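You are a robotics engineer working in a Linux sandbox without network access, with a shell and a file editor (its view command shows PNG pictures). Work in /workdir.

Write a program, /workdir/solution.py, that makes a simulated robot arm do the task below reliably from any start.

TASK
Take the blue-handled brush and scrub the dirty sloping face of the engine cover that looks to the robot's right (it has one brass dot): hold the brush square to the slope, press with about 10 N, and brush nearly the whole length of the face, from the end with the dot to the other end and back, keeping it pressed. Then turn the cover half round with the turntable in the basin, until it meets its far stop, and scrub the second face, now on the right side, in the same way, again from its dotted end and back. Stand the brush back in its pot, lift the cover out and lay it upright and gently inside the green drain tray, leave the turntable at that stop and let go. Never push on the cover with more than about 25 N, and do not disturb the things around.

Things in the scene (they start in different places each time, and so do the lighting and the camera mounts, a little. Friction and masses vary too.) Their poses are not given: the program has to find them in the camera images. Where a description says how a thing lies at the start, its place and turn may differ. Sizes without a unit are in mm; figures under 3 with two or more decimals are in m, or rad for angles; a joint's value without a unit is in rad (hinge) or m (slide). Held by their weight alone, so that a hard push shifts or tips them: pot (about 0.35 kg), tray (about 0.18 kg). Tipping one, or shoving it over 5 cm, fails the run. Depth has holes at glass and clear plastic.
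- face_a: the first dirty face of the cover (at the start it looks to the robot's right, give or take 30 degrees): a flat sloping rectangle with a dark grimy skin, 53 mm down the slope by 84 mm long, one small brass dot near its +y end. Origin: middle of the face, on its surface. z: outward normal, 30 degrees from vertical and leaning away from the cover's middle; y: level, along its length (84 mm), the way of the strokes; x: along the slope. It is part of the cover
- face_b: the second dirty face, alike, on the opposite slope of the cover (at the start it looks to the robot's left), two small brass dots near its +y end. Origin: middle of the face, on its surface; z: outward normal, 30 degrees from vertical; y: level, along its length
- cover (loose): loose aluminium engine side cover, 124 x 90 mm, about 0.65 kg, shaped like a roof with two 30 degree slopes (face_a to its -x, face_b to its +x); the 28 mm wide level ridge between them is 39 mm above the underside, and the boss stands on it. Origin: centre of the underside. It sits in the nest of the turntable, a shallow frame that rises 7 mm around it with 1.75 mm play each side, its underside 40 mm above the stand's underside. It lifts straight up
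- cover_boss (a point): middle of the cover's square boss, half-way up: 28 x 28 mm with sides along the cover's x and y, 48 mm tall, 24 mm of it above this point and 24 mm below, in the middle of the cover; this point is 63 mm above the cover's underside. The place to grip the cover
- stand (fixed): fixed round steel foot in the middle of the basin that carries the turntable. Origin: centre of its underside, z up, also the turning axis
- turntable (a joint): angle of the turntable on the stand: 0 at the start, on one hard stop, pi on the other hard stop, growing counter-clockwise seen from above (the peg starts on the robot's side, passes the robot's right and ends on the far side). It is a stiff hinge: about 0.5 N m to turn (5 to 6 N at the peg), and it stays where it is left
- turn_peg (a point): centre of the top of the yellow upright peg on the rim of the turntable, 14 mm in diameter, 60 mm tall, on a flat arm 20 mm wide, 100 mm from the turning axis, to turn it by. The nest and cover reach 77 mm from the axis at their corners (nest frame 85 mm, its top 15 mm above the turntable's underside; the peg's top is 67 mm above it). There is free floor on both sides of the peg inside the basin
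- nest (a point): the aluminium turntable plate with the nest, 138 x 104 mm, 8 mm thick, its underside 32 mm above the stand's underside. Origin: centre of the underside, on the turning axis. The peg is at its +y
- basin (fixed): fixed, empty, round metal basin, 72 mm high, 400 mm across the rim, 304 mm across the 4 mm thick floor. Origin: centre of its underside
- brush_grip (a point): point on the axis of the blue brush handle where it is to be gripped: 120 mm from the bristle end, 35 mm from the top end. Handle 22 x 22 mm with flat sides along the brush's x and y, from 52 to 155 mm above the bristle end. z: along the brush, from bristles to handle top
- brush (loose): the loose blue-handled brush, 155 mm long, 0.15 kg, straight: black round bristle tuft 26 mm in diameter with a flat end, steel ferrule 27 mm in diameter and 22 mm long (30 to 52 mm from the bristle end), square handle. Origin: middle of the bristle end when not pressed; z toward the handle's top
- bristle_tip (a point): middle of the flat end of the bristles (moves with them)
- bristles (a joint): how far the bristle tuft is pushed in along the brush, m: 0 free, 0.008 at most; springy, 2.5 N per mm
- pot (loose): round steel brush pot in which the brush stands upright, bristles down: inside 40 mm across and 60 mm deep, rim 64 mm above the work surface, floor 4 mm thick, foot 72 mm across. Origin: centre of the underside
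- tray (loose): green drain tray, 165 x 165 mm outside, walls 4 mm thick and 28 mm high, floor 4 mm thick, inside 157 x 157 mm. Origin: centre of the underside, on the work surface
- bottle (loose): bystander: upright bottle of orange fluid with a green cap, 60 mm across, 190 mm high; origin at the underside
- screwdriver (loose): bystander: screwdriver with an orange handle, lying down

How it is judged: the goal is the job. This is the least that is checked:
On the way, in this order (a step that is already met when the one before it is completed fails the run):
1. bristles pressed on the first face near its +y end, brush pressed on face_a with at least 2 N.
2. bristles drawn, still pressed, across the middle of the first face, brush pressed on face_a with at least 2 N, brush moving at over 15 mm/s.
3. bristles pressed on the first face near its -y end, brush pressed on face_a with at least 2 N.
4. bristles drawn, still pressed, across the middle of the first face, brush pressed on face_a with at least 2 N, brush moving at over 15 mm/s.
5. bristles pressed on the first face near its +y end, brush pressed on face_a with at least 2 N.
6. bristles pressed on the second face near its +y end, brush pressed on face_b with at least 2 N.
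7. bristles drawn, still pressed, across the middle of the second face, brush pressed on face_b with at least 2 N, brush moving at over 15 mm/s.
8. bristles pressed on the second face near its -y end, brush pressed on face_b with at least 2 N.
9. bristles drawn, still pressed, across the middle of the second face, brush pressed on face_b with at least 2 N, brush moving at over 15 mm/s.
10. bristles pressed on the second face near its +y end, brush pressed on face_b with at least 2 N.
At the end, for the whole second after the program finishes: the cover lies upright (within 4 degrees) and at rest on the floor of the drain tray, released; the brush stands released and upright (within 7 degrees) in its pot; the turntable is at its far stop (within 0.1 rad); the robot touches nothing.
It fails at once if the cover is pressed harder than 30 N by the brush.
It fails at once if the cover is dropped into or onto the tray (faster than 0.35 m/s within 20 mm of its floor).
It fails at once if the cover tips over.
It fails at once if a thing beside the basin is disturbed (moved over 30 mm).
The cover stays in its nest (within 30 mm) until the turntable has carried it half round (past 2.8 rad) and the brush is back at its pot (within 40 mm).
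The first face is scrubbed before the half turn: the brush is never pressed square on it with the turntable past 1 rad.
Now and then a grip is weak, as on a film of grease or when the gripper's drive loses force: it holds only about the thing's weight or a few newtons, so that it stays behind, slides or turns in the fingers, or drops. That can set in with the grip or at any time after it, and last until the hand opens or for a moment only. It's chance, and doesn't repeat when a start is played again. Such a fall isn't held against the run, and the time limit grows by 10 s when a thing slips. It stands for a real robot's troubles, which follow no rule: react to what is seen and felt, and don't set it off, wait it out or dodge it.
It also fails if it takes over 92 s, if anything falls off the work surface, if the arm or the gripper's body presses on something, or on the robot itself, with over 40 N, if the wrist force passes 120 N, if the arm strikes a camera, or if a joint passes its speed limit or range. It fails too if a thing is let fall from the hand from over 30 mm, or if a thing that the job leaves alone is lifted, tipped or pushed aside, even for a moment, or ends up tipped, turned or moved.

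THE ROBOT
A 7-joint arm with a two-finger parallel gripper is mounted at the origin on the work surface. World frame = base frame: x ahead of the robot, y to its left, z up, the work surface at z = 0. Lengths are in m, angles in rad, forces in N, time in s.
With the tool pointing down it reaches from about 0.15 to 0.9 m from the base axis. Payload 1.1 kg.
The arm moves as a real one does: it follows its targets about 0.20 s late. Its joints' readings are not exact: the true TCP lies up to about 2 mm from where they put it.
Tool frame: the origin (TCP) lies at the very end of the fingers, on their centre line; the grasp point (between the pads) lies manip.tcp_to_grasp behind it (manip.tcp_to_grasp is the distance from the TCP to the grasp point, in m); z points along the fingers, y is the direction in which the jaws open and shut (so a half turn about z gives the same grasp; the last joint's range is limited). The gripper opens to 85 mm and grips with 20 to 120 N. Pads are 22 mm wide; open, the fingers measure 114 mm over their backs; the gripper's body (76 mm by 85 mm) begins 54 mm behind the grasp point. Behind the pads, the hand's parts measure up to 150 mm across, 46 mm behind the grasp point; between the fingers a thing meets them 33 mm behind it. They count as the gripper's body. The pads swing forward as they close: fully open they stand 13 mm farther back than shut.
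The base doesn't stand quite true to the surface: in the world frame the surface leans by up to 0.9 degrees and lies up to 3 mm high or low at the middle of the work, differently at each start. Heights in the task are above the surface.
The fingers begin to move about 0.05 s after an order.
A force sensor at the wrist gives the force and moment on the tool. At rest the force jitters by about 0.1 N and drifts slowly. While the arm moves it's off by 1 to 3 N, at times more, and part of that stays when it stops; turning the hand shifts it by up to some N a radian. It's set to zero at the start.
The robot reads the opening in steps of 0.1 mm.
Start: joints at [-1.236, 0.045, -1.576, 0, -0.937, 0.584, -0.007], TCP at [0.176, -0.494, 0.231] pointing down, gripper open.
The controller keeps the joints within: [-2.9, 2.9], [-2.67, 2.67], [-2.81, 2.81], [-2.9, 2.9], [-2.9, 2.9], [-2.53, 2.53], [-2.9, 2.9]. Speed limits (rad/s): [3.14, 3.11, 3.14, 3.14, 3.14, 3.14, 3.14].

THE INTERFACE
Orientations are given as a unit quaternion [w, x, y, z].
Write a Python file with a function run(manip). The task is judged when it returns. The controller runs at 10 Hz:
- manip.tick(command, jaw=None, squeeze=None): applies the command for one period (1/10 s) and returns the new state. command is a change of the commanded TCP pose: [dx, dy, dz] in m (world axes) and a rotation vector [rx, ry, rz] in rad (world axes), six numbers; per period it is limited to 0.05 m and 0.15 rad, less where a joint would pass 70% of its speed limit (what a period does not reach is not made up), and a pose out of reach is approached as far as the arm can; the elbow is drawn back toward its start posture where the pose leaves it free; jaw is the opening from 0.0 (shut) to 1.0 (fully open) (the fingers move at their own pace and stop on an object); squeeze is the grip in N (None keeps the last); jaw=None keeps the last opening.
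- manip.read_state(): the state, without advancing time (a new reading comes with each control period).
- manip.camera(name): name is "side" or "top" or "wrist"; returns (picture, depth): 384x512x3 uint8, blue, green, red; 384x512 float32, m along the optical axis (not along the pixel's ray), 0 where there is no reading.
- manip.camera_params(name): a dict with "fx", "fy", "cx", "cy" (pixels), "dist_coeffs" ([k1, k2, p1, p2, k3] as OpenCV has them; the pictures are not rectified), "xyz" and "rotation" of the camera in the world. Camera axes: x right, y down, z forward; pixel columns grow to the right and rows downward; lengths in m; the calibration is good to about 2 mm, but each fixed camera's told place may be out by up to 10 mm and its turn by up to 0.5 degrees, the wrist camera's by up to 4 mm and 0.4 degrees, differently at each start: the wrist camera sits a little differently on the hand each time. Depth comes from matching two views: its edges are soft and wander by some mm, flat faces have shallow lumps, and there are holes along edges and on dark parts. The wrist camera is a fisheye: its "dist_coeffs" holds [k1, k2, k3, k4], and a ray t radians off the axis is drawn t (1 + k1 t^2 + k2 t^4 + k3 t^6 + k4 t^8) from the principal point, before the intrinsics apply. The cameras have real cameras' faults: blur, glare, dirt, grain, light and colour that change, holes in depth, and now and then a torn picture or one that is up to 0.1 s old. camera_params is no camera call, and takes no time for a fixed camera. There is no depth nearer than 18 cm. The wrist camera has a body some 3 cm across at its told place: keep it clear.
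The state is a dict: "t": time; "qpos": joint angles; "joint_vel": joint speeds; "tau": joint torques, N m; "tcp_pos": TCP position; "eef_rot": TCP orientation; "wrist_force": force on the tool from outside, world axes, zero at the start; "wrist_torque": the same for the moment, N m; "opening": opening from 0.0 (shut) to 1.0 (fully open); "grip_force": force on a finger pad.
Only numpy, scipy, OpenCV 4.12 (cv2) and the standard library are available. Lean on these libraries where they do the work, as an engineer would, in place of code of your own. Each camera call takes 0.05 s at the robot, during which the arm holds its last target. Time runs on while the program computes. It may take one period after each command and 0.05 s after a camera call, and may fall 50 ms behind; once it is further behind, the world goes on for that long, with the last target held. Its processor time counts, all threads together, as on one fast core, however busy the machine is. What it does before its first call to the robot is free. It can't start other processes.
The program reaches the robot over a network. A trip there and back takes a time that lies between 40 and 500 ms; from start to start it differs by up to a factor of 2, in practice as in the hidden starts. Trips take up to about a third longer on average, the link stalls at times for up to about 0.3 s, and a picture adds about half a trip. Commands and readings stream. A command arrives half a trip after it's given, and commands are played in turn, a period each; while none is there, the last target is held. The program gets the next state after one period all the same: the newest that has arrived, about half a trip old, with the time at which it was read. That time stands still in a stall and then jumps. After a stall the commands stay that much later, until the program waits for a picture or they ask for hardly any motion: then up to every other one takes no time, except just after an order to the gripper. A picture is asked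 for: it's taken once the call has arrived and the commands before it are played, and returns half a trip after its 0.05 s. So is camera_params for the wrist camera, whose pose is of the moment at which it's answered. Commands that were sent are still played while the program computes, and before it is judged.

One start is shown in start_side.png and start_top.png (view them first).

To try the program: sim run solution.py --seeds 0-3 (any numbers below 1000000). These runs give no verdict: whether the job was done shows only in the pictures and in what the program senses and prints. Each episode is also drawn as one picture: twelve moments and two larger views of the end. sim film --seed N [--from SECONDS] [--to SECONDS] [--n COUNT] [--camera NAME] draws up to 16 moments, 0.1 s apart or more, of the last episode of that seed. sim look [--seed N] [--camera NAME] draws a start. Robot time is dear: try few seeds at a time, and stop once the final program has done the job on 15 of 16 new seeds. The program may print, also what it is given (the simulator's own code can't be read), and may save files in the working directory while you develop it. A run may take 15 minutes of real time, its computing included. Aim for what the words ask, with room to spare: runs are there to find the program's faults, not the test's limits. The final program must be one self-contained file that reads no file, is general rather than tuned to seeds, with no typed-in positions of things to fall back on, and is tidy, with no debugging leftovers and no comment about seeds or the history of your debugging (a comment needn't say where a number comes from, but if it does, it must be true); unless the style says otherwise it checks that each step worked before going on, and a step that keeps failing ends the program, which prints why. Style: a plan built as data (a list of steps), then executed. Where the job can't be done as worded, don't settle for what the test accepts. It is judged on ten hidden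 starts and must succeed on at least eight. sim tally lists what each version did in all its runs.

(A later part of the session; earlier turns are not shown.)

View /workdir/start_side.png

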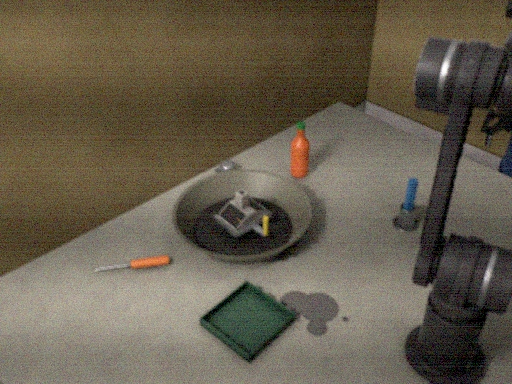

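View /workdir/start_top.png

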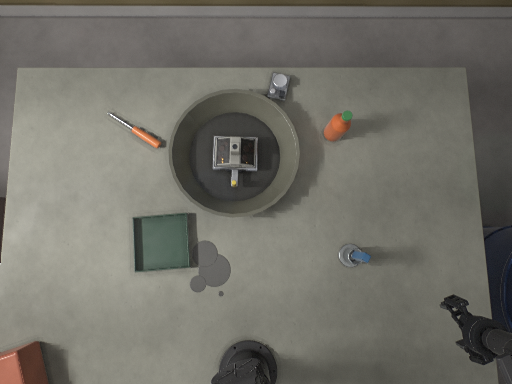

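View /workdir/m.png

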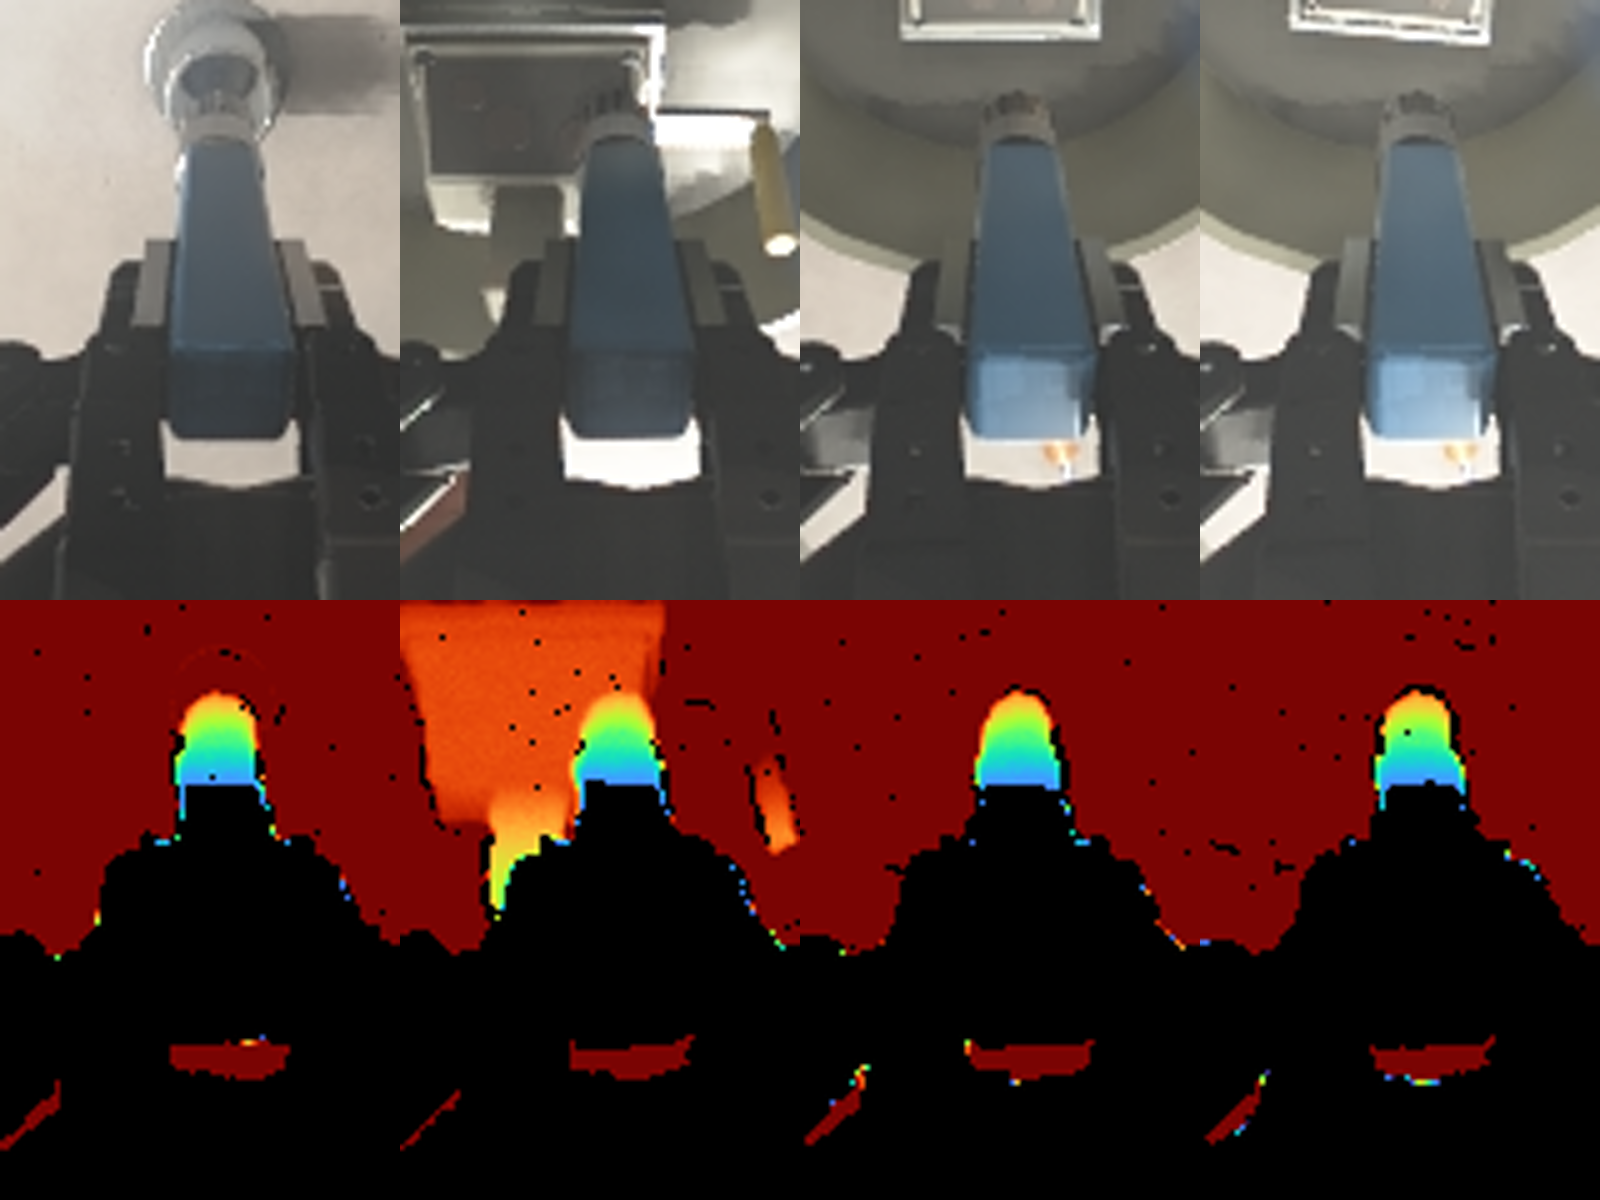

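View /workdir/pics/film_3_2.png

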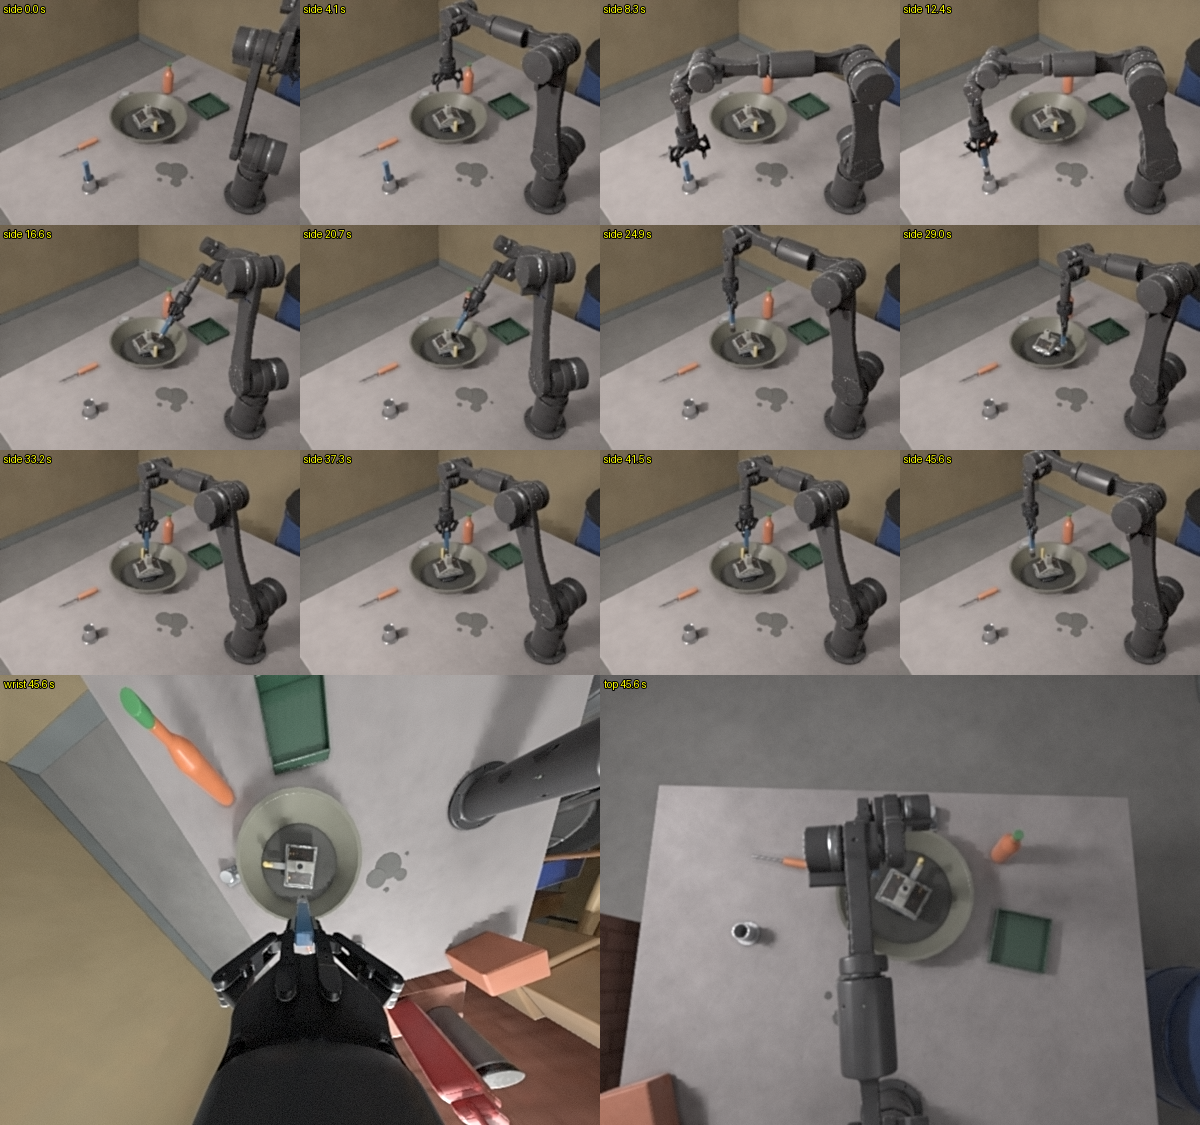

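```bash
cd /workdir; cat > solution.py <<'E'
"""Scrub both faces of the engine cover, then put the brush and the cover away.

The top camera gives the rough layout. Exact poses come from fitting the known shapes to the
wrist camera's depth, and every contact is made by feel. The job is PLAN, at the end of the file.
"""
from collections import namedtuple

import cv2
import numpy as np
from numpy.linalg import norm
from scipy.optimize import least_squares
from scipy.spatial.transform import Rotation

cv2.setNumThreads(1)

PERIOD = 0.1
FULL_OPENING = 0.085
UP = np.array([0.0, 0.0, 1.0])

# Sizes of the things, m.
BRUSH_LENGTH, HANDLE_WIDTH, HANDLE_START, FERRULE_RADIUS = 0.155, 0.022, 0.052, 0.0135
POT_FLOOR, POT_RIM, POT_RIM_RADIUS = 0.004, 0.064, 0.022
COVER_SEAT = 0.044                      # underside of the nested cover above the work surface
BOSS_TOP, BOSS_WIDTH = 0.087, 0.028
FACE_OUT, FACE_UP, SLOPE = 0.037, 0.026, np.radians(30)
PEG_ORBIT, PEG_RADIUS = 0.100, 0.007
TRAY_FLOOR, TRAY_HALF_INSIDE = 0.004, 0.0785

# How the job is done.
BRUSH_GRIP = 0.127                      # above the bristle end; leaves the handle clear of the palm
BOSS_GRIP = 0.065                       # above the cover's underside
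BRUSH_SQUEEZE, COVER_SQUEEZE = 100.0, 60.0
SCRUB_FORCE, BRISTLE_STIFFNESS = 10.0, 2500.0
HALF_STROKE, STROKE_SPEED = 0.031, 0.04
LOOK_HEIGHT = 0.235                     # keeps the brush's top within the depth camera's range
CLEAR_HEIGHT = 0.155                    # bristle end when carried: above the boss
ATTEMPTS = 3


class Fault(Exception):
    """A step did not work; the message says why."""


class GiveUp(Exception):
    """A step kept failing."""


def require(condition, why):
    if not condition:
        raise Fault(why)


# ---------------------------------------------------------------- geometry

class Frame(namedtuple("Frame", "pos rot")):
    def world(self, local):
        return self.pos + np.asarray(local) @ self.rot.T

    def local(self, world):
        return (world - self.pos) @ self.rot

    def shifted(self, offset):
        return Frame(self.pos + offset, self.rot)

    def at_height(self, z):
        return Frame(np.r_[self.pos[:2], z], self.rot)


def from_quat(q):
    return Rotation.from_quat(q, scalar_first=True).as_matrix()


def from_rotvec(v):
    return Rotation.from_rotvec(v).as_matrix()


def unit(v):
    return v / max(norm(v), 1e-12)


def wrap(angle, period=2 * np.pi):
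    return (angle + period / 2) % period - period / 2


def heading(v):
    return np.arctan2(v[1], v[0])


def angle_between(a, b):
    return np.arctan2(norm(np.cross(a, b)), a @ b)


def lean_to(normal):
    """Rotation vector of the shortest turn from the vertical to a unit vector."""
    return unit(np.cross(UP, normal)) * angle_between(UP, normal)


def upright(yaw, normal=UP):
    return from_rotvec(lean_to(normal)) @ from_rotvec(UP * yaw)


def pointing(yaw, normal=UP):
    """Tool orientation with the fingers pointing against the normal."""
    return upright(yaw, normal) * [1, -1, -1]


def yaw_of(rot, normal):
    return heading(from_rotvec(-lean_to(normal)) @ rot[:, 0])


def thin(points, count):
    return points[np.linspace(0, len(points) - 1, min(count, len(points))).astype(int)]


# ---------------------------------------------------------------- shapes, as signed distances

def box_distance(q, centre, half):
    d = np.abs(q - centre) - half
    return norm(np.maximum(d, 0), axis=1) + np.minimum(d.max(axis=1), 0)


def rod_distance(q, radius, bottom, top):
    return np.max([np.hypot(q[:, 0], q[:, 1]) - radius, bottom - q[:, 2], q[:, 2] - top], axis=0)


def brush_distance(q):
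    handle = box_distance(q, [0, 0, 0.1035], [0.011, 0.011, 0.0515])
    return np.minimum(handle, rod_distance(q, 0.0132, 0, HANDLE_START))


def cover_distance(q):
    roof = (np.abs(q[:, 0]) - 0.014) * np.sin(SLOPE) + (q[:, 2] - 0.039) * np.cos(SLOPE)
    body = np.maximum(box_distance(q, [0, 0, 0.0195], [0.062, 0.045, 0.0195]), roof)
    return np.minimum(body, box_distance(q, [0, 0, 0.063], [0.014, 0.014, 0.024]))


def turntable_distance(q):
    """In the frame of the nested cover."""
    nest = box_distance(q, [0, 0, -0.0005], [0.069, 0.052, 0.0075])
    arm = box_distance(q, [0, 0.06, -0.004], [0.01, 0.05, 0.004])
    return np.min([nest, arm, rod_distance(q - [0, PEG_ORBIT, 0], PEG_RADIUS, 0, 0.059)], axis=0)


def nested_cover_distance(q):
    return np.minimum(cover_distance(q), turntable_distance(q))


def basin_distance(q):
    """To the sloping wall, in the frame of the nested cover."""
    p = np.c_[np.hypot(q[:, 0], q[:, 1]) - 0.152, q[:, 2] + COVER_SEAT - 0.004]
    wall = np.array([0.048, 0.068])
    return norm(p - np.clip(p @ wall / (wall @ wall), 0, 1)[:, None] * wall, axis=1)


def tray_distance(q):
    return np.maximum(box_distance(q, [0, 0, 0.014], [0.0825, 0.0825, 0.014]),
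                      -box_distance(q, [0, 0, 0.054], [TRAY_HALF_INSIDE, TRAY_HALF_INSIDE, 0.05]))


def hand_distance(q):
    """The half-open hand with its camera, in the tool frame."""
    q = np.c_[q[:, 0], np.abs(q[:, 1]), q[:, 2]]
    return np.min([box_distance(q, [0, 0.030, -0.024], [0.011, 0.008, 0.021]),
                   box_distance(q, [0, 0, -0.075], [0.02, 0.065, 0.03]),
                   box_distance(q, [0, 0, -0.2], [0.043, 0.045, 0.127]),
                   box_distance(q, [0.07, 0, -0.145], [0.03, 0.02, 0.02])], axis=0)


def fit_shape(points, distance, starts, free_tilt=False):
    """Refine the best of the starting poses; returns it and the share of points on the shape."""
    few = thin(points, 250)
    start = min(starts, key=lambda f: np.minimum(np.abs(distance(f.local(few))), 0.01).sum())

    def pose(x):
        return Frame(start.pos + x[:3], start.rot @ from_rotvec(x[3:] if free_tilt else UP * x[3]))

    x = np.zeros(6 if free_tilt else 4)
    for pts, scale in ((few, 0.003), (thin(points, 1200), 0.001)):
        fit = least_squares(lambda x: distance(pose(x).local(pts)), x, loss="cauchy", f_scale=scale,
                            x_scale=[1, 1, 1, 20, 20, 20][:len(x)], ftol=1e-4, max_nfev=25)
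        x = fit.x
    return pose(x), np.mean(np.abs(fit.fun) < 0.003)


# ---------------------------------------------------------------- the arm

class Arm:
    """Keeps the commanded pose, streams smooth paths and watches the grip."""

    def __init__(self, manip):
        self.manip = manip
        self.state = manip.read_state()
        self.fresh = True
        self.target = self.pose
        self.delay = 0.35               # from a command to the reading of its effect
        self.held_gap = None

    @property
    def pose(self):
        return Frame(np.array(self.state["tcp_pos"]), from_quat(self.state["eef_rot"]))

    @property
    def force(self):
        return np.array(self.state["wrist_force"])

    @property
    def gap(self):
        return self.state["opening"] * FULL_OPENING

    @property
    def yaw(self):
        return self.coordinates(self.target)[3]

    def step(self, goal=None, **grip):
        goal = goal or self.target
        turn = Rotation.from_matrix(goal.rot @ self.target.rot.T).as_rotvec()
        state = self.manip.tick(np.r_[goal.pos - self.target.pos, turn], **grip)
        self.fresh = state["t"] > self.state["t"]
        self.state, self.target = state, goal
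        if self.held_gap and self.gap < self.held_gap - 0.006:
            self.held_gap = None
            raise Fault("it slipped out of the fingers")

    @staticmethod
    def coordinates(frame, point=(0, 0, 0)):
        """Place of a tool point, yaw and lean: a line in these never winds the last joint round."""
        back = -frame.rot[:, 2]
        return np.r_[frame.world(point), yaw_of(frame.rot, back), lean_to(back)[:2]]

    def move(self, *frames, speed=0.42, point=(0, 0, 0), each=None):
        """Pass through the frames with rounded corners; the speed is that of the tool point."""
        knots = np.array([self.coordinates(f, point) for f in (self.target, *frames)])
        legs = np.diff(knots, axis=0)
        turns = np.hypot(legs[:, 3], 1.6 * norm(legs[:, 4:], axis=1))
        times = np.r_[0, np.cumsum(np.maximum(norm(legs[:, :3], axis=1) / speed, turns / 1.35) + 1e-6)]
        clock = np.linspace(0, times[-1], int(np.ceil(times[-1] / PERIOD)) + 1)
        path = np.column_stack([np.interp(clock, times, column) for column in knots.T])
        path = np.pad(path, ((1, 2), (0, 0)), mode="edge")
        for x in (path[:-2] + path[1:-1] + path[2:]) / 3:
            rot = from_rotvec([x[4], x[5], 0]) @ pointing(x[3])
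            self.step(Frame(x[:3] - rot @ point, rot))
            if each:
                each()

    def settle(self, still=0.01):
        """Wait until the hand is at rest; returns how far it is from its target."""
        for count in range(40):
            before, then = self.pose, self.state["t"]
            self.step()
            now = self.pose
            drift = norm(now.pos - before.pos) + 0.05 * norm(now.rot - before.rot)
            error = norm(now.pos - self.target.pos) + 0.05 * norm(now.rot - self.target.rot)
            arrived = error < 0.003 or (error < 0.01 and count * PERIOD > self.delay) or count > 15
            if self.fresh and arrived and drift < still * (self.state["t"] - then):
                return error
        raise Fault("the arm does not come to rest")

    def go(self, *frames, **options):
        """A move through free space that ends at rest on the last frame."""
        for _ in range(2):
            self.move(*frames, **options)
            if self.settle() < 0.01:
                return
            self.target, frames = self.pose, frames[-1:]
        raise Fault("the arm cannot reach its target")

    def guard(self, limit):
        """A check, for use during a move, that the force stays near its present value."""
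        zero = self.force
        return lambda: require(norm(self.force - zero) < limit, "the hand met an obstacle")

    def mean_force(self):
        readings = [self.force]
        while len(readings) < 3:
            self.step()
            if self.fresh:
                readings.append(self.force)
        return np.mean(readings, axis=0)

    def feel(self, direction, reach, zero, threshold, speed, lead):
        """Advance until the force against the motion passes the threshold; say whether it did.

        The target never runs more than `lead` ahead of the last reading, so the force stays
        bounded however late the readings come.
        """
        start, travel = self.target, 0.0
        for _ in range(int(2 * reach / speed / PERIOD) + 15):
            if (zero - self.force) @ direction > threshold:
                return True
            reached = (self.pose.pos - start.pos) @ direction
            if reached > reach:
                break
            travel = max(travel, min(travel + speed * PERIOD, reached + lead))
            self.step(start.shifted(direction * travel))
        return False

    def ease_off(self, direction, by):
        """Take the target back to just short of where the hand has got to."""
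        ahead = (self.target.pos - self.pose.pos) @ direction
        self.step(self.target.shifted(-direction * (ahead + by)))

    def set_gap(self, gap, squeeze=None):
        """Order the jaws and wait until they have stopped."""
        self.held_gap = None
        self.step(jaw=gap / FULL_OPENING, squeeze=squeeze)
        for count in range(30):
            before = self.gap
            self.step()
            if self.fresh and count * PERIOD > self.delay - 0.15 and abs(self.gap - before) < 0.0003:
                return

    def grasp(self, width, squeeze):
        """Close gently, so that the thing can line up with the pads, then tighten."""
        self.set_gap(0.0, 30.0)
        require(abs(self.gap - width) < 0.005, "the fingers did not close on it squarely")
        self.step(squeeze=squeeze)
        self.held_gap = width


# ---------------------------------------------------------------- the cameras

class View:
    """A picture with its depth turned into points."""

    def __init__(self, picture, depth, rays, camera):
        self.picture = picture
        self.valid = depth > 0
        self.points = camera.world(rays[self.valid] * depth[self.valid, None])
        self.plane = self.normal = self.height = self.surface = None

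    def range_from(self, centre):
        return np.hypot(self.points[:, 0] - centre[0], self.points[:, 1] - centre[1])

    def level(self, region):
        """Fit the work surface within the region, and take the points' heights from it."""
        self.surface = thin(np.flatnonzero(region & (np.abs(self.points[:, 2]) < 0.035)), 3000)
        require(len(self.surface) > 300, "the work surface is not in view")
        pts = self.points[self.surface]
        design = np.c_[pts[:, :2], np.ones(len(pts))]
        keep = np.abs(pts[:, 2] - np.median(pts[:, 2])) < 0.01
        for _ in range(4):
            self.plane = np.linalg.lstsq(design[keep], pts[keep, 2], rcond=None)[0]
            error = np.abs(pts[:, 2] - design @ self.plane)
            keep = error < 3.5 * np.median(error[keep]) + 1e-4
        self.normal = unit(np.r_[-self.plane[:2], 1])
        self.height = self.points[:, 2] - self.points[:, :2] @ self.plane[:2] - self.plane[2]

    def on_surface(self, spot):
        return np.r_[spot[:2], spot[:2] @ self.plane[:2] + self.plane[2]]

    def colours(self):
        """Blue, green and red of the points, relative to the grey work surface."""
        smooth = cv2.GaussianBlur(self.picture, (3, 3), 0)[self.valid].astype(np.float32) + 4
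        return (smooth / np.median(smooth[self.surface], axis=0)).T

    def blue(self):
        b, g, r = self.colours()
        return (b > 1.3 * r) & (b > 1.06 * g)

    def green(self):
        b, g, r = self.colours()
        return (g > 1.2 * r) & (g > 1.02 * b)

    def patches(self, chosen):
        """The chosen points, split into connected patches of the picture, the largest first."""
        mask = np.zeros(self.valid.shape, np.uint8)
        mask[self.valid] = chosen
        labels = cv2.connectedComponents(cv2.dilate(mask, np.ones((3, 3), np.uint8)))[1][self.valid] * chosen
        sizes = np.bincount(labels)[1:]
        return [self.points[labels == i + 1] for i in np.argsort(-sizes)[:6] if sizes[i] >= 10]


def pixel_rays(params, shape=(384, 512)):
    """For each pixel, the point of its ray at unit depth."""
    v, u = np.indices(shape)
    xy = np.dstack([(u - params["cx"]) / params["fx"], (v - params["cy"]) / params["fy"]])
    k = np.array(params["dist_coeffs"], float)
    if len(k) == 4:
        angle = np.linspace(0, 1.5, 600)
        radius = norm(xy, axis=2, keepdims=True) + 1e-9
        xy *= np.tan(np.interp(radius, angle * np.polyval([*k[::-1], 1], angle ** 2), angle)) / radius
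    else:
        xy = cv2.undistortPoints(xy.reshape(-1, 1, 2), np.eye(3), k).reshape(xy.shape)
    return np.dstack([xy, np.ones(shape)]).astype(np.float32)


class Cameras:
    def __init__(self, arm):
        self.arm, self.manip = arm, arm.manip
        top, wrist = self.manip.camera_params("top"), self.manip.camera_params("wrist")
        self.top_rays, self.wrist_rays = pixel_rays(top), pixel_rays(wrist)
        self.top_pose = Frame(np.array(top["xyz"]), from_quat(top["rotation"]))
        self.mount = Frame(arm.pose.local(wrist["xyz"]), arm.pose.rot.T @ from_quat(wrist["rotation"]))

    def top(self):
        return View(*self.manip.camera("top"), self.top_rays, self.top_pose)

    def hand(self):
        """The wrist camera's view in the tool frame."""
        return View(*self.manip.camera("wrist"), self.wrist_rays, self.mount)

    def wrist(self):
        """The wrist camera's view in the world frame; the hand must be at rest."""
        picture, depth = self.manip.camera("wrist")
        self.arm.state = self.manip.read_state()
        tool = self.arm.pose
        return View(picture, depth, self.wrist_rays, Frame(tool.world(self.mount.pos), tool.rot @ self.mount.rot))

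    def vantage(self, spot, yaw, height=LOOK_HEIGHT):
        """Tool pose that puts the wrist camera straight above the spot."""
        rot = pointing(yaw)
        return Frame(np.r_[spot[:2] - (rot @ self.mount.pos)[:2], height], rot)


def see(camera, finder, *args):
    """Apply a finder to a new view, and to further ones in case a picture is spoilt."""
    for _ in range(2):
        try:
            return finder(camera(), *args)
        except Fault:
            continue
    return finder(camera(), *args)


# ---------------------------------------------------------------- finding things

def find_layout(view):
    """Rough places of the basin, the brush and the tray, and the tray's yaw."""
    reach = view.range_from([0, 0])
    work = (reach > 0.15) & (reach < 0.95) & (view.points[:, 0] > 0)
    view.level(work)
    h = view.height

    cell, middle = 0.005, 200
    wall = np.round(view.points[work & (h > 0.045) & (h < 0.085), :2] / cell).astype(int) + middle
    walls = np.zeros((2 * middle, 2 * middle), np.float32)
    walls[wall[:, 0], wall[:, 1]] = 1
    ring = (np.abs(np.hypot(*np.mgrid[-42:43, -42:43]) * cell - 0.189) < 0.011).astype(np.float32)
    score = cv2.filter2D(walls, -1, ring / ring.sum())
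    require(score.max() > 0.3, "no basin in view")
    basin = (np.array(np.unravel_index(score.argmax(), score.shape)) - middle) * cell
    outside = work & (view.range_from(basin) > 0.19)

    def stands_alone(patch):
        around = np.abs(view.range_from(np.median(patch, axis=0)) - 0.07) < 0.02
        return np.ptp(patch[:, :2], axis=0).max() < 0.09 and abs(np.median(h[around])) < 0.02

    handle = next(filter(stands_alone, view.patches(outside & view.blue() & (h > 0.07) & (h < 0.18))), None)
    require(handle is not None, "no brush in view")

    green = view.patches(outside & view.green() & (np.abs(h - 0.01) < 0.025))
    require(green, "no tray in view")
    tray, sides, angle = cv2.minAreaRect(green[0][:, :2].astype(np.float32))
    require(0.12 < min(sides) and max(sides) < 0.22, "the green patch is not the size of the tray")
    return basin, np.median(handle[:, :2], axis=0), np.array(tray), np.radians(angle)


def find_nested_cover(view, near):
    """The cover on the turntable, with its y toward the peg."""
    r = view.range_from(near)
    view.level((r > 0.22) & (r < 0.34))
    h = view.height
    boss = view.points[(r < 0.05) & (np.abs(h - COVER_SEAT - BOSS_TOP) < 0.006)]
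    require(len(boss) > 20, "the cover's boss is not in view")
    start = np.median(boss, axis=0) - view.normal * BOSS_TOP
    points = view.points[(view.range_from(start) < 0.12) & (h > 0.036) & (h < 0.138)]
    starts = [Frame(start, upright(yaw, view.normal)) for yaw in np.radians(np.arange(0, 180, 10))]
    cover, _ = fit_shape(points, nested_cover_distance, starts)
    local = cover.local(points)
    peg = local[(np.abs(local[:, 1]) > 0.07) & (local[:, 2] > 0.02), 1]
    require(len(peg) > 5, "the peg is not in view")
    cover, share = fit_shape(points, nested_cover_distance,
                             [Frame(cover.pos, cover.rot * np.r_[[np.sign(np.median(peg))] * 2, 1])])
    require(share > 0.8, "the cover does not match its shape")
    return cover


def find_loose_cover(view, near, turntable, tray):
    """The cover wherever it lies boss up, among the points that the other things do not explain."""
    r = view.range_from(near)
    view.level((r < 0.35) & (view.range_from(turntable.pos) > 0.21))
    chosen = (r < 0.2) & (view.height > 0.012) & (view.height < 0.17)
    pts = view.points[chosen]
    chosen[chosen] = np.min([turntable_distance(turntable.local(pts)), basin_distance(turntable.local(pts)),
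                             tray_distance(tray.local(pts))], axis=0) > 0.007
    for points in view.patches(chosen)[:2]:
        top = np.median(points[points[:, 2] > np.percentile(points[:, 2], 99) - 0.01], axis=0)
        axis = unit(top - points.mean(axis=0))
        starts = [Frame(top - normal * BOSS_TOP, upright(yaw, normal))
                  for normal in (UP, axis, unit(UP + axis)) for yaw in np.radians(np.arange(0, 180, 15))]
        cover, share = fit_shape(points, cover_distance, starts, free_tilt=True)
        if share > 0.75 and len(points) > 400:
            return cover
    raise Fault("the cover is not in view, boss up")


def find_standing_brush(view, near):
    """Middle and yaw of the top of the handle."""
    r = view.range_from(near)
    view.level((r > 0.05) & (r < 0.2))
    points = view.points[(r < 0.05) & (np.abs(view.height - POT_FLOOR - BRUSH_LENGTH) < 0.012)]
    require(len(points) > 40, "no brush stands in the pot")
    points = points[points[:, 2] > np.median(points[:, 2]) - 0.004]
    top = points.mean(axis=0)
    spokes = (points[:, :2] - top[:2]) @ [1, 1j]
    require(0.005 < np.abs(spokes).mean() < 0.011, "the handle's top does not match its shape")
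    return top, np.angle(-np.sum(spokes ** 4)) / 4


def find_fallen_brush(view, near):
    """The brush lying or leaning anywhere near the spot, and the points of all else in view."""
    r = view.range_from(near)
    view.level(r < 0.4)
    nearby = (r < 0.35) & (view.height > -0.005) & (view.height < 0.22)
    others = view.points[nearby]
    for handle in view.patches(nearby & view.blue() & (view.height > 0.008))[:2]:
        middle = np.median(handle, axis=0)
        axis = np.linalg.svd(thin(handle, 300) - middle, full_matrices=False)[2][0]
        middle += axis * np.mean(np.percentile((handle - middle) @ axis, [2, 98]))
        above = unit(UP - axis * axis[2])
        middle -= above * HANDLE_WIDTH / 2
        close = others[norm(others - middle, axis=1) < 0.12]
        close = close[(close - middle) @ above > 0.002]
        ways = [Frame(middle - z * 0.1035, np.c_[above, np.cross(z, above), z]) for z in (axis, -axis)]
        start = max(ways, key=lambda f: np.sum(np.abs(brush_distance(f.local(close))) < 0.004))
        points = close[brush_distance(start.local(close)) < 0.006]
        if len(points) < 80:
            continue
        rolls = [Frame(start.pos, start.rot @ from_rotvec(UP * a)) for a in (0, -0.4, 0.4, 0.8)]
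        brush, share = fit_shape(points, brush_distance, rolls, free_tilt=True)
        top = np.percentile(brush.local(handle)[:, 2], 99) + 0.002
        brush = brush.shifted(brush.rot[:, 2] * (top - BRUSH_LENGTH))
        if share > 0.75 and np.ptp(brush.local(points)[:, 2]) > 0.1:
            return brush, others[brush_distance(brush.local(others)) > 0.008]
    raise Fault("the fallen brush is not in view")


def find_held_brush(view, pad_depth):
    """Bristle end in the tool frame, and the brush's swing between the pads."""
    q = view.points[np.abs(view.points[:, 1]) < 0.009] + UP * pad_depth
    q = q[(norm(q, axis=1) < 0.185) & (q[:, 2] > 0)]
    require(len(q) > 25, "the brush is not seen in the hand")

    def across_along(swing):
        return q[:, 0] * np.cos(swing) - q[:, 2] * np.sin(swing), q[:, 0] * np.sin(swing) + q[:, 2] * np.cos(swing)

    swings, offsets = np.radians(np.arange(-20, 60, 2)), np.linspace(-0.01, 0.01, 11)
    votes = [(np.abs(across_along(s)[0] - 0.012 - offsets[:, None]) < 0.002).sum(axis=1) for s in swings]
    best = np.unravel_index(np.argmax(votes), np.shape(votes))
    x, end = np.array([swings[best[0]], offsets[best[1]]]), BRUSH_GRIP

    def residuals(x):
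        across, along = across_along(x[0])
        surface = np.where(along > end - HANDLE_START, np.sqrt(0.0132 ** 2 - q[:, 1] ** 2), HANDLE_WIDTH / 2)
        return across - x[1] - surface

    for _ in range(2):
        fit = least_squares(residuals, x, loss="cauchy", f_scale=0.0007, x_scale=[10, 1], max_nfev=15)
        x = fit.x
        along = np.sort(across_along(x[0])[1][np.abs(fit.fun) < 0.002])
        along = max(np.split(along, np.flatnonzero(np.diff(along) > 0.008) + 1), key=len)
        require(len(along) > 25, "the brush is not seen in the hand")
        end = along[-4:].mean() + 0.004
    rot = from_rotvec([0, x[0], 0])
    return Frame(rot @ [x[1], 0, end] - UP * pad_depth, rot)


def find_pot(view, near):
    """The middle of the pot's floor."""
    r = view.range_from(near)
    view.level((r > 0.05) & (r < 0.2))
    rim = view.points[(r < 0.055) & (view.height > POT_RIM - 0.02) & (view.height < POT_RIM + 0.006), :2]
    require(len(rim) > 20, "the pot is not in view")
    fit = least_squares(lambda c: norm(rim - c, axis=1) - POT_RIM_RADIUS, rim.mean(axis=0),
                        loss="cauchy", f_scale=0.002)
    require(np.mean(np.abs(fit.fun) < 0.004) > 0.6, "the pot does not match its shape")
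    return view.on_surface(fit.x) + UP * POT_FLOOR


def find_tray(view, rough):
    r = view.range_from(rough.pos)
    view.level((r > 0.125) & (r < 0.25))
    points = view.points[(r < 0.15) & view.green() & (np.abs(view.height - 0.014) < 0.02)]
    require(len(points) > 300, "the tray is not in view")
    start = Frame(view.on_surface(rough.pos), upright(heading(rough.rot[:, 0]), view.normal))
    shifts = np.linspace(-0.02, 0.02, 5)
    tray, share = fit_shape(points, tray_distance, [start.shifted([x, y, 0]) for x in shifts for y in shifts])
    require(share > 0.75, "the tray does not match its shape")
    return tray


# ---------------------------------------------------------------- the job

class Job:
    """What is known of the scene, and the actions that the plan is made of."""

    def __init__(self, manip):
        self.arm = Arm(manip)
        self.cameras = Cameras(self.arm)
        self.pad_depth = manip.tcp_to_grasp
        self.basin = self.pot = self.tray = None
        self.turntable = None           # frame of the nested cover at the first stop
        self.cover = None
        self.turned = 0.0
        self.grip = None                # bristle end in the tool frame, z away from the handle
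        self.cover_spot = None          # where the cover was last, once it has been gripped
        self.cover_yaw = 0.0            # of the hand, while it holds the cover

    @property
    def up(self):
        return self.turntable.rot[:, 2]

    @property
    def right_yaw(self):
        """Heading of the side of the cover that looks to the robot's right."""
        return heading(-self.turntable.rot[:, 0])

    def turntable_at(self, angle):
        return Frame(self.turntable.pos, self.turntable.rot @ from_rotvec(UP * angle))

    def look(self, finder, *args):
        return see(self.cameras.wrist, finder, *args)

    def rise(self, height):
        self.arm.move(self.arm.target.at_height(max(height, self.arm.target.pos[2])), speed=0.25)

    # -- measuring

    def survey(self):
        self.basin, self.pot, tray, yaw = see(self.cameras.top, find_layout)
        self.tray = Frame(np.r_[tray, 0], upright(yaw))

    def measure_cover(self):
        """See the cover with two turns of the hand; the disagreement is the wrist camera's offset."""
        covers, turns = [], []
        for yaw in (-1.3, 0.4):
            self.arm.go(self.cameras.vantage(self.basin, yaw))
            covers.append(self.look(find_nested_cover, self.basin))
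            turns.append(self.arm.pose.rot[:, :2])
        offset = np.linalg.solve((turns[1] - turns[0])[:2], (covers[0].pos - covers[1].pos)[:2])
        require(norm(offset) < 0.01 and norm(covers[0].rot - covers[1].rot) < 0.06, "two views of the cover disagree")
        self.cameras.mount.pos[:2] += offset
        self.cover = self.turntable = Frame(np.mean([c.pos + t @ offset for c, t in zip(covers, turns)], axis=0),
                                            Rotation.from_matrix([c.rot for c in covers]).mean().as_matrix())
        top_camera_error = self.turntable.pos[:2] - self.basin
        self.pot = self.pot + top_camera_error
        self.tray = self.tray.shifted(np.r_[top_camera_error, 0])
        print('   offset', offset, top_camera_error, self.turntable.pos, self.right_yaw, self.pot, self.tray.pos)  # DEV

    def see_turntable(self, height):
        self.arm.go(self.cameras.vantage(self.turntable.pos, self.right_yaw, height))
        cover = self.look(find_nested_cover, self.turntable.pos)
        self.turned = wrap(heading(self.turntable.rot.T @ cover.rot[:, 0]) - np.pi / 2) + np.pi / 2
        self.cover = Frame(cover.pos, self.turntable_at(self.turned).rot)
        print('   turned', self.turned, (cover.pos - self.turntable.pos).round(4))  # DEV

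    # -- holding the brush

    def holding(self, tip, yaw, normal):
        """Tool pose that puts the bristle end at `tip`, with the brush along `normal`."""
        rot = pointing(yaw, normal) @ self.grip.rot.T
        return Frame(tip - rot @ self.grip.pos, rot)

    def confirm_grip(self, view):
        seen = find_held_brush(view, self.pad_depth)
        moved = self.grip.local(seen.pos)
        print('   held', moved.round(4), round(seen.rot[0, 2], 3), self.arm.state['grip_force'].__round__())  # DEV
        require(abs(moved[0]) < 0.005 and abs(moved[2]) < 0.009, "the brush has moved in the fingers")

    def check_grip(self):
        self.check_squeeze()
        see(self.cameras.hand, self.confirm_grip)

    def check_squeeze(self):
        require(self.arm.state["grip_force"] > 0.4 * BRUSH_SQUEEZE, "the grip has lost its force")

    def take_brush(self):
        arm = self.arm
        arm.step(jaw=0.055 / FULL_OPENING)
        arm.go(self.cameras.vantage(self.pot, -0.4))
        top, yaw = self.look(find_standing_brush, self.pot)
        grasp = Frame(top - self.up * (BRUSH_LENGTH - BRUSH_GRIP + self.pad_depth),
                      pointing(wrap(yaw + 0.4, np.pi / 2) - 0.4, self.up))
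        arm.move(grasp.shifted(self.up * 0.085))
        arm.go(grasp, speed=0.15, each=arm.guard(10))
        try:
            arm.grasp(HANDLE_WIDTH, BRUSH_SQUEEZE)
            arm.move(grasp.shifted(self.up * 0.1), speed=0.15)
            arm.settle(0.06)
            self.check_squeeze()
            grip = see(self.cameras.hand, find_held_brush, self.pad_depth)
            slide = grip.pos[2] + self.pad_depth - BRUSH_GRIP
            print('   grip', grip.pos.round(4), round(grip.rot[0, 2], 3), round(slide, 4))  # DEV
            require(abs(slide) < 0.01, "the brush slid in the fingers")
        except Fault:
            if arm.held_gap:
                arm.feel(-self.up, arm.target.pos[2] - grasp.pos[2], arm.mean_force(), 3.0, 0.05, 0.02)
                arm.ease_off(-self.up, 0.001)
            arm.set_gap(0.055)
            self.rise(LOOK_HEIGHT)
            raise
        self.grip = grip

    # -- working with the brush

    def scrub(self, side):
        """Brush the face on the cover's -x or +x side from its +y end to the other and back."""
        arm, point = self.arm, self.grip.pos
        along = self.cover.rot[:, 1]
        normal = self.cover.rot @ [side * np.sin(SLOPE), 0, np.cos(SLOPE)]
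        start = self.cover.world([side * FACE_OUT, HALF_STROKE, FACE_UP])

        def off_face(distance):
            return self.holding(start + normal * distance, heading(normal), normal)

        arm.move(off_face(0.095), point=point)
        self.check_grip()
        arm.go(off_face(0.006), speed=0.15, point=point)
        zero = arm.mean_force()
        require(arm.feel(-normal, 0.016, zero, 3.0, 0.012, 0.005), "the brush does not meet the face")
        touch = arm.target
        print('   touch', round((arm.pose.world(point) - start) @ normal, 4))  # DEV

        # The arm yields about 2 mm to the drag, so each stroke is ordered that much farther.
        far, home = 2 * HALF_STROKE + 0.002, -0.002
        count, pause = round((far - home) / STROKE_SPEED / PERIOD), round(arm.delay / PERIOD)
        press = np.zeros(2 * pause)
        strokes = np.r_[np.linspace(0, far, count + 1)[1:], [far] * pause,
                        np.linspace(far, home, count + 1)[1:], [home] * pause]
        depth, forces = 0.0, []
        for travel in np.r_[press, strokes]:
            forces.append((arm.force - zero) @ normal)
            self.check_squeeze()
            require(forces[-1] < 22, "the brush presses too hard")
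            if arm.fresh:
                depth += 0.6 * PERIOD / arm.delay * (SCRUB_FORCE - forces[-1]) / BRISTLE_STIFFNESS
            require(depth < 0.009, "the brush gives way instead of pressing")
            arm.step(touch.shifted(-normal * depth - along * travel))
        print('   F', ' '.join('%.0f' % f for f in forces), round(depth, 4))  # DEV
        require(min(forces[len(press):]) > 3.5, "the brush did not stay pressed")
        arm.move(off_face(0.1), speed=0.25, point=point)
        self.check_grip()

    def turn(self):
        """Push the peg round with the side of the ferrule until the far stop is felt."""
        arm, point = self.arm, self.grip.pos

        def behind_peg(angle, gap=0.0, height=0.010):
            tip = self.turntable_at(angle).world([PEG_RADIUS + FERRULE_RADIUS + gap, PEG_ORBIT, height])
            # The hand turns along, so that the push is borne by a pad rather than by friction.
            return self.holding(tip, max(self.right_yaw - np.pi / 2 + angle, -2.2), self.up)

        clear = CLEAR_HEIGHT - COVER_SEAT
        arm.move(behind_peg(self.turned, 0.012, clear), point=point)
        arm.move(behind_peg(self.turned, 0.012), speed=0.2, point=point, each=arm.guard(12))
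        arm.settle(0.03)
        zero, drags = arm.force, []

        def watch_drag():
            self.check_squeeze()
            drags.append(norm(arm.force - zero))
            require(drags[-1] < 20, "the turntable is blocked")

        end = max(np.pi - 0.02, self.turned)
        arm.move(behind_peg(self.turned), speed=0.05, point=point)
        arm.move(*map(behind_peg, np.linspace(self.turned, end, 40)), speed=0.1, point=point, each=watch_drag)
        ahead = -self.turntable_at(np.pi).rot[:, 0]
        stopped = arm.feel(ahead, 0.014, zero, max(np.median(drags), 5.0) + 4.0, 0.012, 0.014)
        print('   stop', stopped, np.median(drags).round(1), max(drags).round(1), ((arm.pose.pos - behind_peg(np.pi).pos) @ ahead).round(4))  # DEV
        arm.move(behind_peg(np.pi, 0.008), behind_peg(np.pi, 0.012, clear), speed=0.2, point=point)
        self.see_turntable(CLEAR_HEIGHT + point[2])
        self.check_grip()
        require(stopped and self.turned > np.pi - 0.06, "the turntable is not at its far stop")

    def finish_turn(self):
        """Turn on from wherever the turntable is seen to be, unless that is the far stop."""
        self.see_turntable(CLEAR_HEIGHT + self.grip.pos[2])
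        if self.turned < np.pi - 0.04:
            self.turn()

    def find_face(self):
        self.see_turntable(CLEAR_HEIGHT + self.grip.pos[2])

    # -- putting the brush away

    def back_off(self):
        """Take the load off the brush and lift it clear, with the hand upright."""
        arm = self.arm
        arm.held_gap = None
        arm.target = Frame(arm.target.pos, arm.target.rot)
        pushing = arm.force * [1, 1, 0]
        away = -arm.target.rot[:, 2] * 0.03 + unit(pushing) * min(norm(pushing), 8) * 0.0015
        arm.move(arm.target.shifted(away), speed=0.15)
        self.rise(CLEAR_HEIGHT + 0.125)

    def park_brush(self):
        """Stand the brush in its pot, whether it is in the hand, however it sits there, or has fallen."""
        arm, yaw = self.arm, -0.8
        if abs(arm.gap - HANDLE_WIDTH) < 0.006:
            arm.held_gap = HANDLE_WIDTH
            self.rise(CLEAR_HEIGHT + 0.11)
            arm.go(self.cameras.vantage(self.pot, yaw, CLEAR_HEIGHT + 0.11))
            self.grip = see(self.cameras.hand, find_held_brush, self.pad_depth)
            self.pot = self.look(find_pot, self.pot)
        else:
            yaw = self.fetch_brush()
            if yaw is None:
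                return
        self.lower_into_pot(yaw)
        arm.go(self.cameras.vantage(self.pot, np.clip(yaw, -1.6, 1.6)))
        top, _ = self.look(find_standing_brush, self.pot)
        print('   lean', (top - self.pot - self.up * BRUSH_LENGTH).round(4))  # DEV
        require(norm(top - self.pot - self.up * BRUSH_LENGTH) < 0.012, "the brush leans in its pot")

    def lower_into_pot(self, yaw):
        arm, point, up = self.arm, self.grip.pos, self.up
        arm.move(self.holding(self.pot + up * (POT_RIM + 0.04), yaw, up), speed=0.3, point=point)
        for aside in (0.0, 0.006, -0.006):
            floor = self.pot + pointing(yaw, up)[:, 0] * aside
            arm.go(self.holding(floor + up * (POT_RIM + 0.005), yaw, up), speed=0.15, point=point)
            zero = arm.mean_force()
            if not arm.feel(-up, 0.045, zero, 3.5, 0.06, 0.02):
                break
        else:
            raise Fault("the brush does not go into the pot")
        require(arm.feel(-up, 0.025, zero, 2.5, 0.015, 0.006), "the brush does not meet the pot's floor")
        print('   floor', (arm.pose.world(point) - self.pot).round(4))  # DEV
        arm.ease_off(-up, 0.0)
        arm.set_gap(0.055)
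        arm.move(arm.target.shifted(-arm.target.rot[:, 2] * 0.065), speed=0.2)
        self.rise(0.2)

    def fetch_brush(self):
        """Find a brush that has left the hand and pick it up; returns the yaw to stand it with."""
        arm = self.arm
        spot = arm.target.world([0, 0, 0.08])
        arm.set_gap(0.055)
        self.rise(LOOK_HEIGHT)
        if norm(spot[:2] - self.pot[:2]) < 0.12:
            arm.go(self.cameras.vantage(self.pot, -0.4))
            try:
                top, _ = self.look(find_standing_brush, self.pot)
                self.pot = self.look(find_pot, self.pot)
            except Fault:
                pass
            else:
                if norm(top - self.pot - self.up * BRUSH_LENGTH) < 0.012:
                    return None
                self.take_brush()
                return arm.yaw
        return self.pick_up_brush(spot)

    def pick_up_brush(self, spot):
        raise Fault("todo")

    # -- the cover

    def find_cover(self):
        if self.cover_spot is None:
            self.see_turntable(0.2)
            require(self.turned > np.pi - 0.08, "the turntable has left its far stop")
            return self.cover
        self.arm.go(self.cameras.vantage(self.cover_spot, np.clip(self.arm.yaw, -2, 2)))
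        return self.look(find_loose_cover, self.cover_spot, self.turntable_at(self.turned), self.tray)

    def take_cover(self):
        arm = self.arm
        arm.step(jaw=0.06 / FULL_OPENING)
        cover = self.find_cover()
        normal = cover.rot[:, 2]
        require(angle_between(normal, UP) < 0.8, "the cover lies on its side")
        yaw = wrap(yaw_of(cover.rot, normal) + np.pi / 2, np.pi) - np.pi / 2
        grasp = Frame(cover.world([0, 0, BOSS_GRIP - self.pad_depth]), pointing(yaw, normal))
        arm.move(grasp.shifted(normal * 0.075))
        arm.go(grasp, speed=0.13, each=arm.guard(12))
        empty = arm.mean_force()
        self.cover_spot = cover.pos
        arm.grasp(BOSS_WIDTH, COVER_SQUEEZE)
        print('   grasp', arm.gap, (arm.force - empty).round(1))  # DEV
        arm.go(grasp.shifted(self.up * 0.022), speed=0.06)
        weight = (empty - arm.mean_force()) @ self.up
        print('   weight', weight.round(1), arm.state['grip_force'])  # DEV
        self.cameras.hand()  # DEV
        require(weight > 3.5, "the cover stayed behind")
        require(arm.state["grip_force"] > 0.4 * COVER_SQUEEZE, "the grip has lost its force")

    def let_go_of_cover(self):
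        """Set the cover down where it is, if it is still in the hand, and get clear of it."""
        arm = self.arm
        self.cover_spot = self.cover_spot if self.cover_spot is None else arm.pose.pos
        if arm.held_gap:
            arm.held_gap = None
            arm.feel(-self.up, 0.14, arm.mean_force(), 3.0, 0.04, 0.015)
            arm.ease_off(-self.up, 0.0)
        arm.set_gap(0.06)
        self.rise(0.21)

    def lay_cover(self):
        arm = self.arm
        hang = BOSS_GRIP - self.pad_depth
        yaw = arm.yaw + wrap(heading(self.tray.rot[:, 0]) - arm.yaw, np.pi / 2)
        height = self.turntable.pos[2] + 0.075 + hang
        self.rise(height)
        # Stopping short of the tray lets the camera see it past the cover.
        arm.go(Frame(self.tray.pos - pointing(yaw)[:, 0] * 0.03, pointing(yaw)).at_height(height), speed=0.3)
        self.tray = self.look(find_tray, self.tray)
        up = self.tray.rot[:, 2]
        rest = Frame(self.tray.pos + up * (TRAY_FLOOR + hang),
                     pointing(yaw + wrap(heading(self.tray.rot[:, 0]) - yaw, np.pi / 2), up))
        loaded = arm.force
        arm.move(rest.shifted(up * 0.075), rest.shifted(up * 0.05), speed=0.15)
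        touched = arm.feel(-up, 0.03, loaded, 4.0, 0.05, 0.015) or arm.feel(-up, 0.025, loaded, 4.0, 0.015, 0.006)
        print('   touch', self.tray.pos.round(4), ((arm.pose.pos - rest.pos) @ up).round(4), loaded.round(1))  # DEV
        require(touched, "the cover does not meet the tray's floor")
        arm.ease_off(-up, -0.001)
        arm.set_gap(0.06)
        self.cover_spot = self.tray.pos
        self.rise(0.13)
        arm.go(self.cameras.vantage(self.tray.pos, yaw, 0.16))
        self.look(self.confirm_cover_in_tray)

    def confirm_cover_in_tray(self, view):
        cover = find_loose_cover(view, self.tray.pos, self.turntable_at(self.turned), self.tray)
        corners = self.tray.local(cover.world([[x, y, 0] for x in (-0.062, 0.062) for y in (-0.045, 0.045)]))
        print('   corners', corners.round(3).tolist())  # DEV
        require(np.abs(corners[:, :2]).max() < TRAY_HALF_INSIDE + 0.003 and corners[:, 2].max() < TRAY_FLOOR + 0.006,
                "the cover does not lie flat in the tray")


# ---------------------------------------------------------------- the plan

# A step raises Fault if its own check fails; its recovery steps are run before it is tried again.
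Step = namedtuple("Step", "name action args recovery", defaults=((), ()))

BACK_OFF = Step("back off", Job.back_off)
PARK_BRUSH = Step("stand the brush in its pot", Job.park_brush, recovery=[BACK_OFF])
TAKE_BRUSH = Step("take the brush", Job.take_brush)
FIND_FACE = Step("see how the cover stands", Job.find_face)
REGRIP = [BACK_OFF, PARK_BRUSH, TAKE_BRUSH, FIND_FACE]
LET_GO = Step("let go of the cover", Job.let_go_of_cover)
TAKE_COVER = Step("take the cover", Job.take_cover, recovery=[LET_GO])

PLAN = [
    Step("survey the table", Job.survey),
    Step("measure the cover", Job.measure_cover),
    TAKE_BRUSH,
    Step("scrub the first face", Job.scrub, (-1,), REGRIP),
    Step("turn the cover half round", Job.turn, (), REGRIP),
    Step("scrub the second face", Job.scrub, (1,), REGRIP),
    Step("leave the turntable at its far stop", Job.finish_turn, (), REGRIP),
    PARK_BRUSH,
    TAKE_COVER,
    Step("lay the cover in the tray", Job.lay_cover, (), [LET_GO, TAKE_COVER]),
]


def execute(job, steps):
    for step in steps:
        for attempt in range(1, ATTEMPTS + 1):
            try:
                step.action(job, *step.args)
                break
            except Fault as fault:
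                print(f"{job.arm.state['t']:5.1f} s  failed to {step.name}: {fault}")
                if attempt == ATTEMPTS:
                    raise GiveUp(f"could not {step.name}: {fault}") from fault
            execute(job, step.recovery)
        print(f"{job.arm.state['t']:5.1f} s  done: {step.name}")


def run(manip):
    try:
        execute(Job(manip), PLAN)
    except GiveUp as reason:
        print(f"stopped: {reason}")
E
cat > t2.py <<'E'
from lib import *
import solution as S,sys,time
L=load(int(sys.argv[1])); p=[e for e in L if e[0]=='par' and e[1]=='wrist'][0][2]
cams=[e for e in L if e[0]=='cam' and e[1]=='wrist']
s=L[0][1];Rt=R(s['eef_rot']);mount=S.Frame(Rt.T@(p['xyz']-s['tcp_pos'])+[.0037,-.0015,0],Rt.T@R(p['rotation']))
ry=S.pixel_rays(p)
for k in (3,4,5,6):
    t=time.time();g=S.find_held_brush(S.View(*cams[k][2],ry,mount),.0187);print(g.pos,g.rot[0,2],time.time()-t)
for k in (0,1,5,6):
    s=cams[k][3];T=S.Frame(s['tcp_pos'],R(s['eef_rot']))
    t=time.time();g=S.find_nested_cover(S.View(*cams[k][2],ry,S.Frame(T.world(mount.pos),T.rot@mount.rot)),[.61,-.02]);print(g.pos,S.heading(g.rot[:,0]),time.time()-t)
E
python3 t2.py 1
```

```text
[0.0003 0.     0.1107] -0.008762359390549186 0.03517746925354004
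[0.0017 0.     0.1217] 0.007723074634251158 0.028746366500854492
[0.0007 0.     0.1104] -0.004644619917236549 0.0272519588470459
[0.0006 0.     0.1104] -0.00902206761620132 0.028330564498901367
[ 0.6041 -0.021   0.0435] 1.178225958118345 0.15164494514465332
[ 0.6041 -0.021   0.0443] 1.1828245428163138 0.14179348945617676
[ 0.6067 -0.0197  0.0437] 1.1914765997906307 0.15609478950500488
[ 0.6041 -0.0228  0.0437] -2.0433779031719626 0.1545724868774414
```

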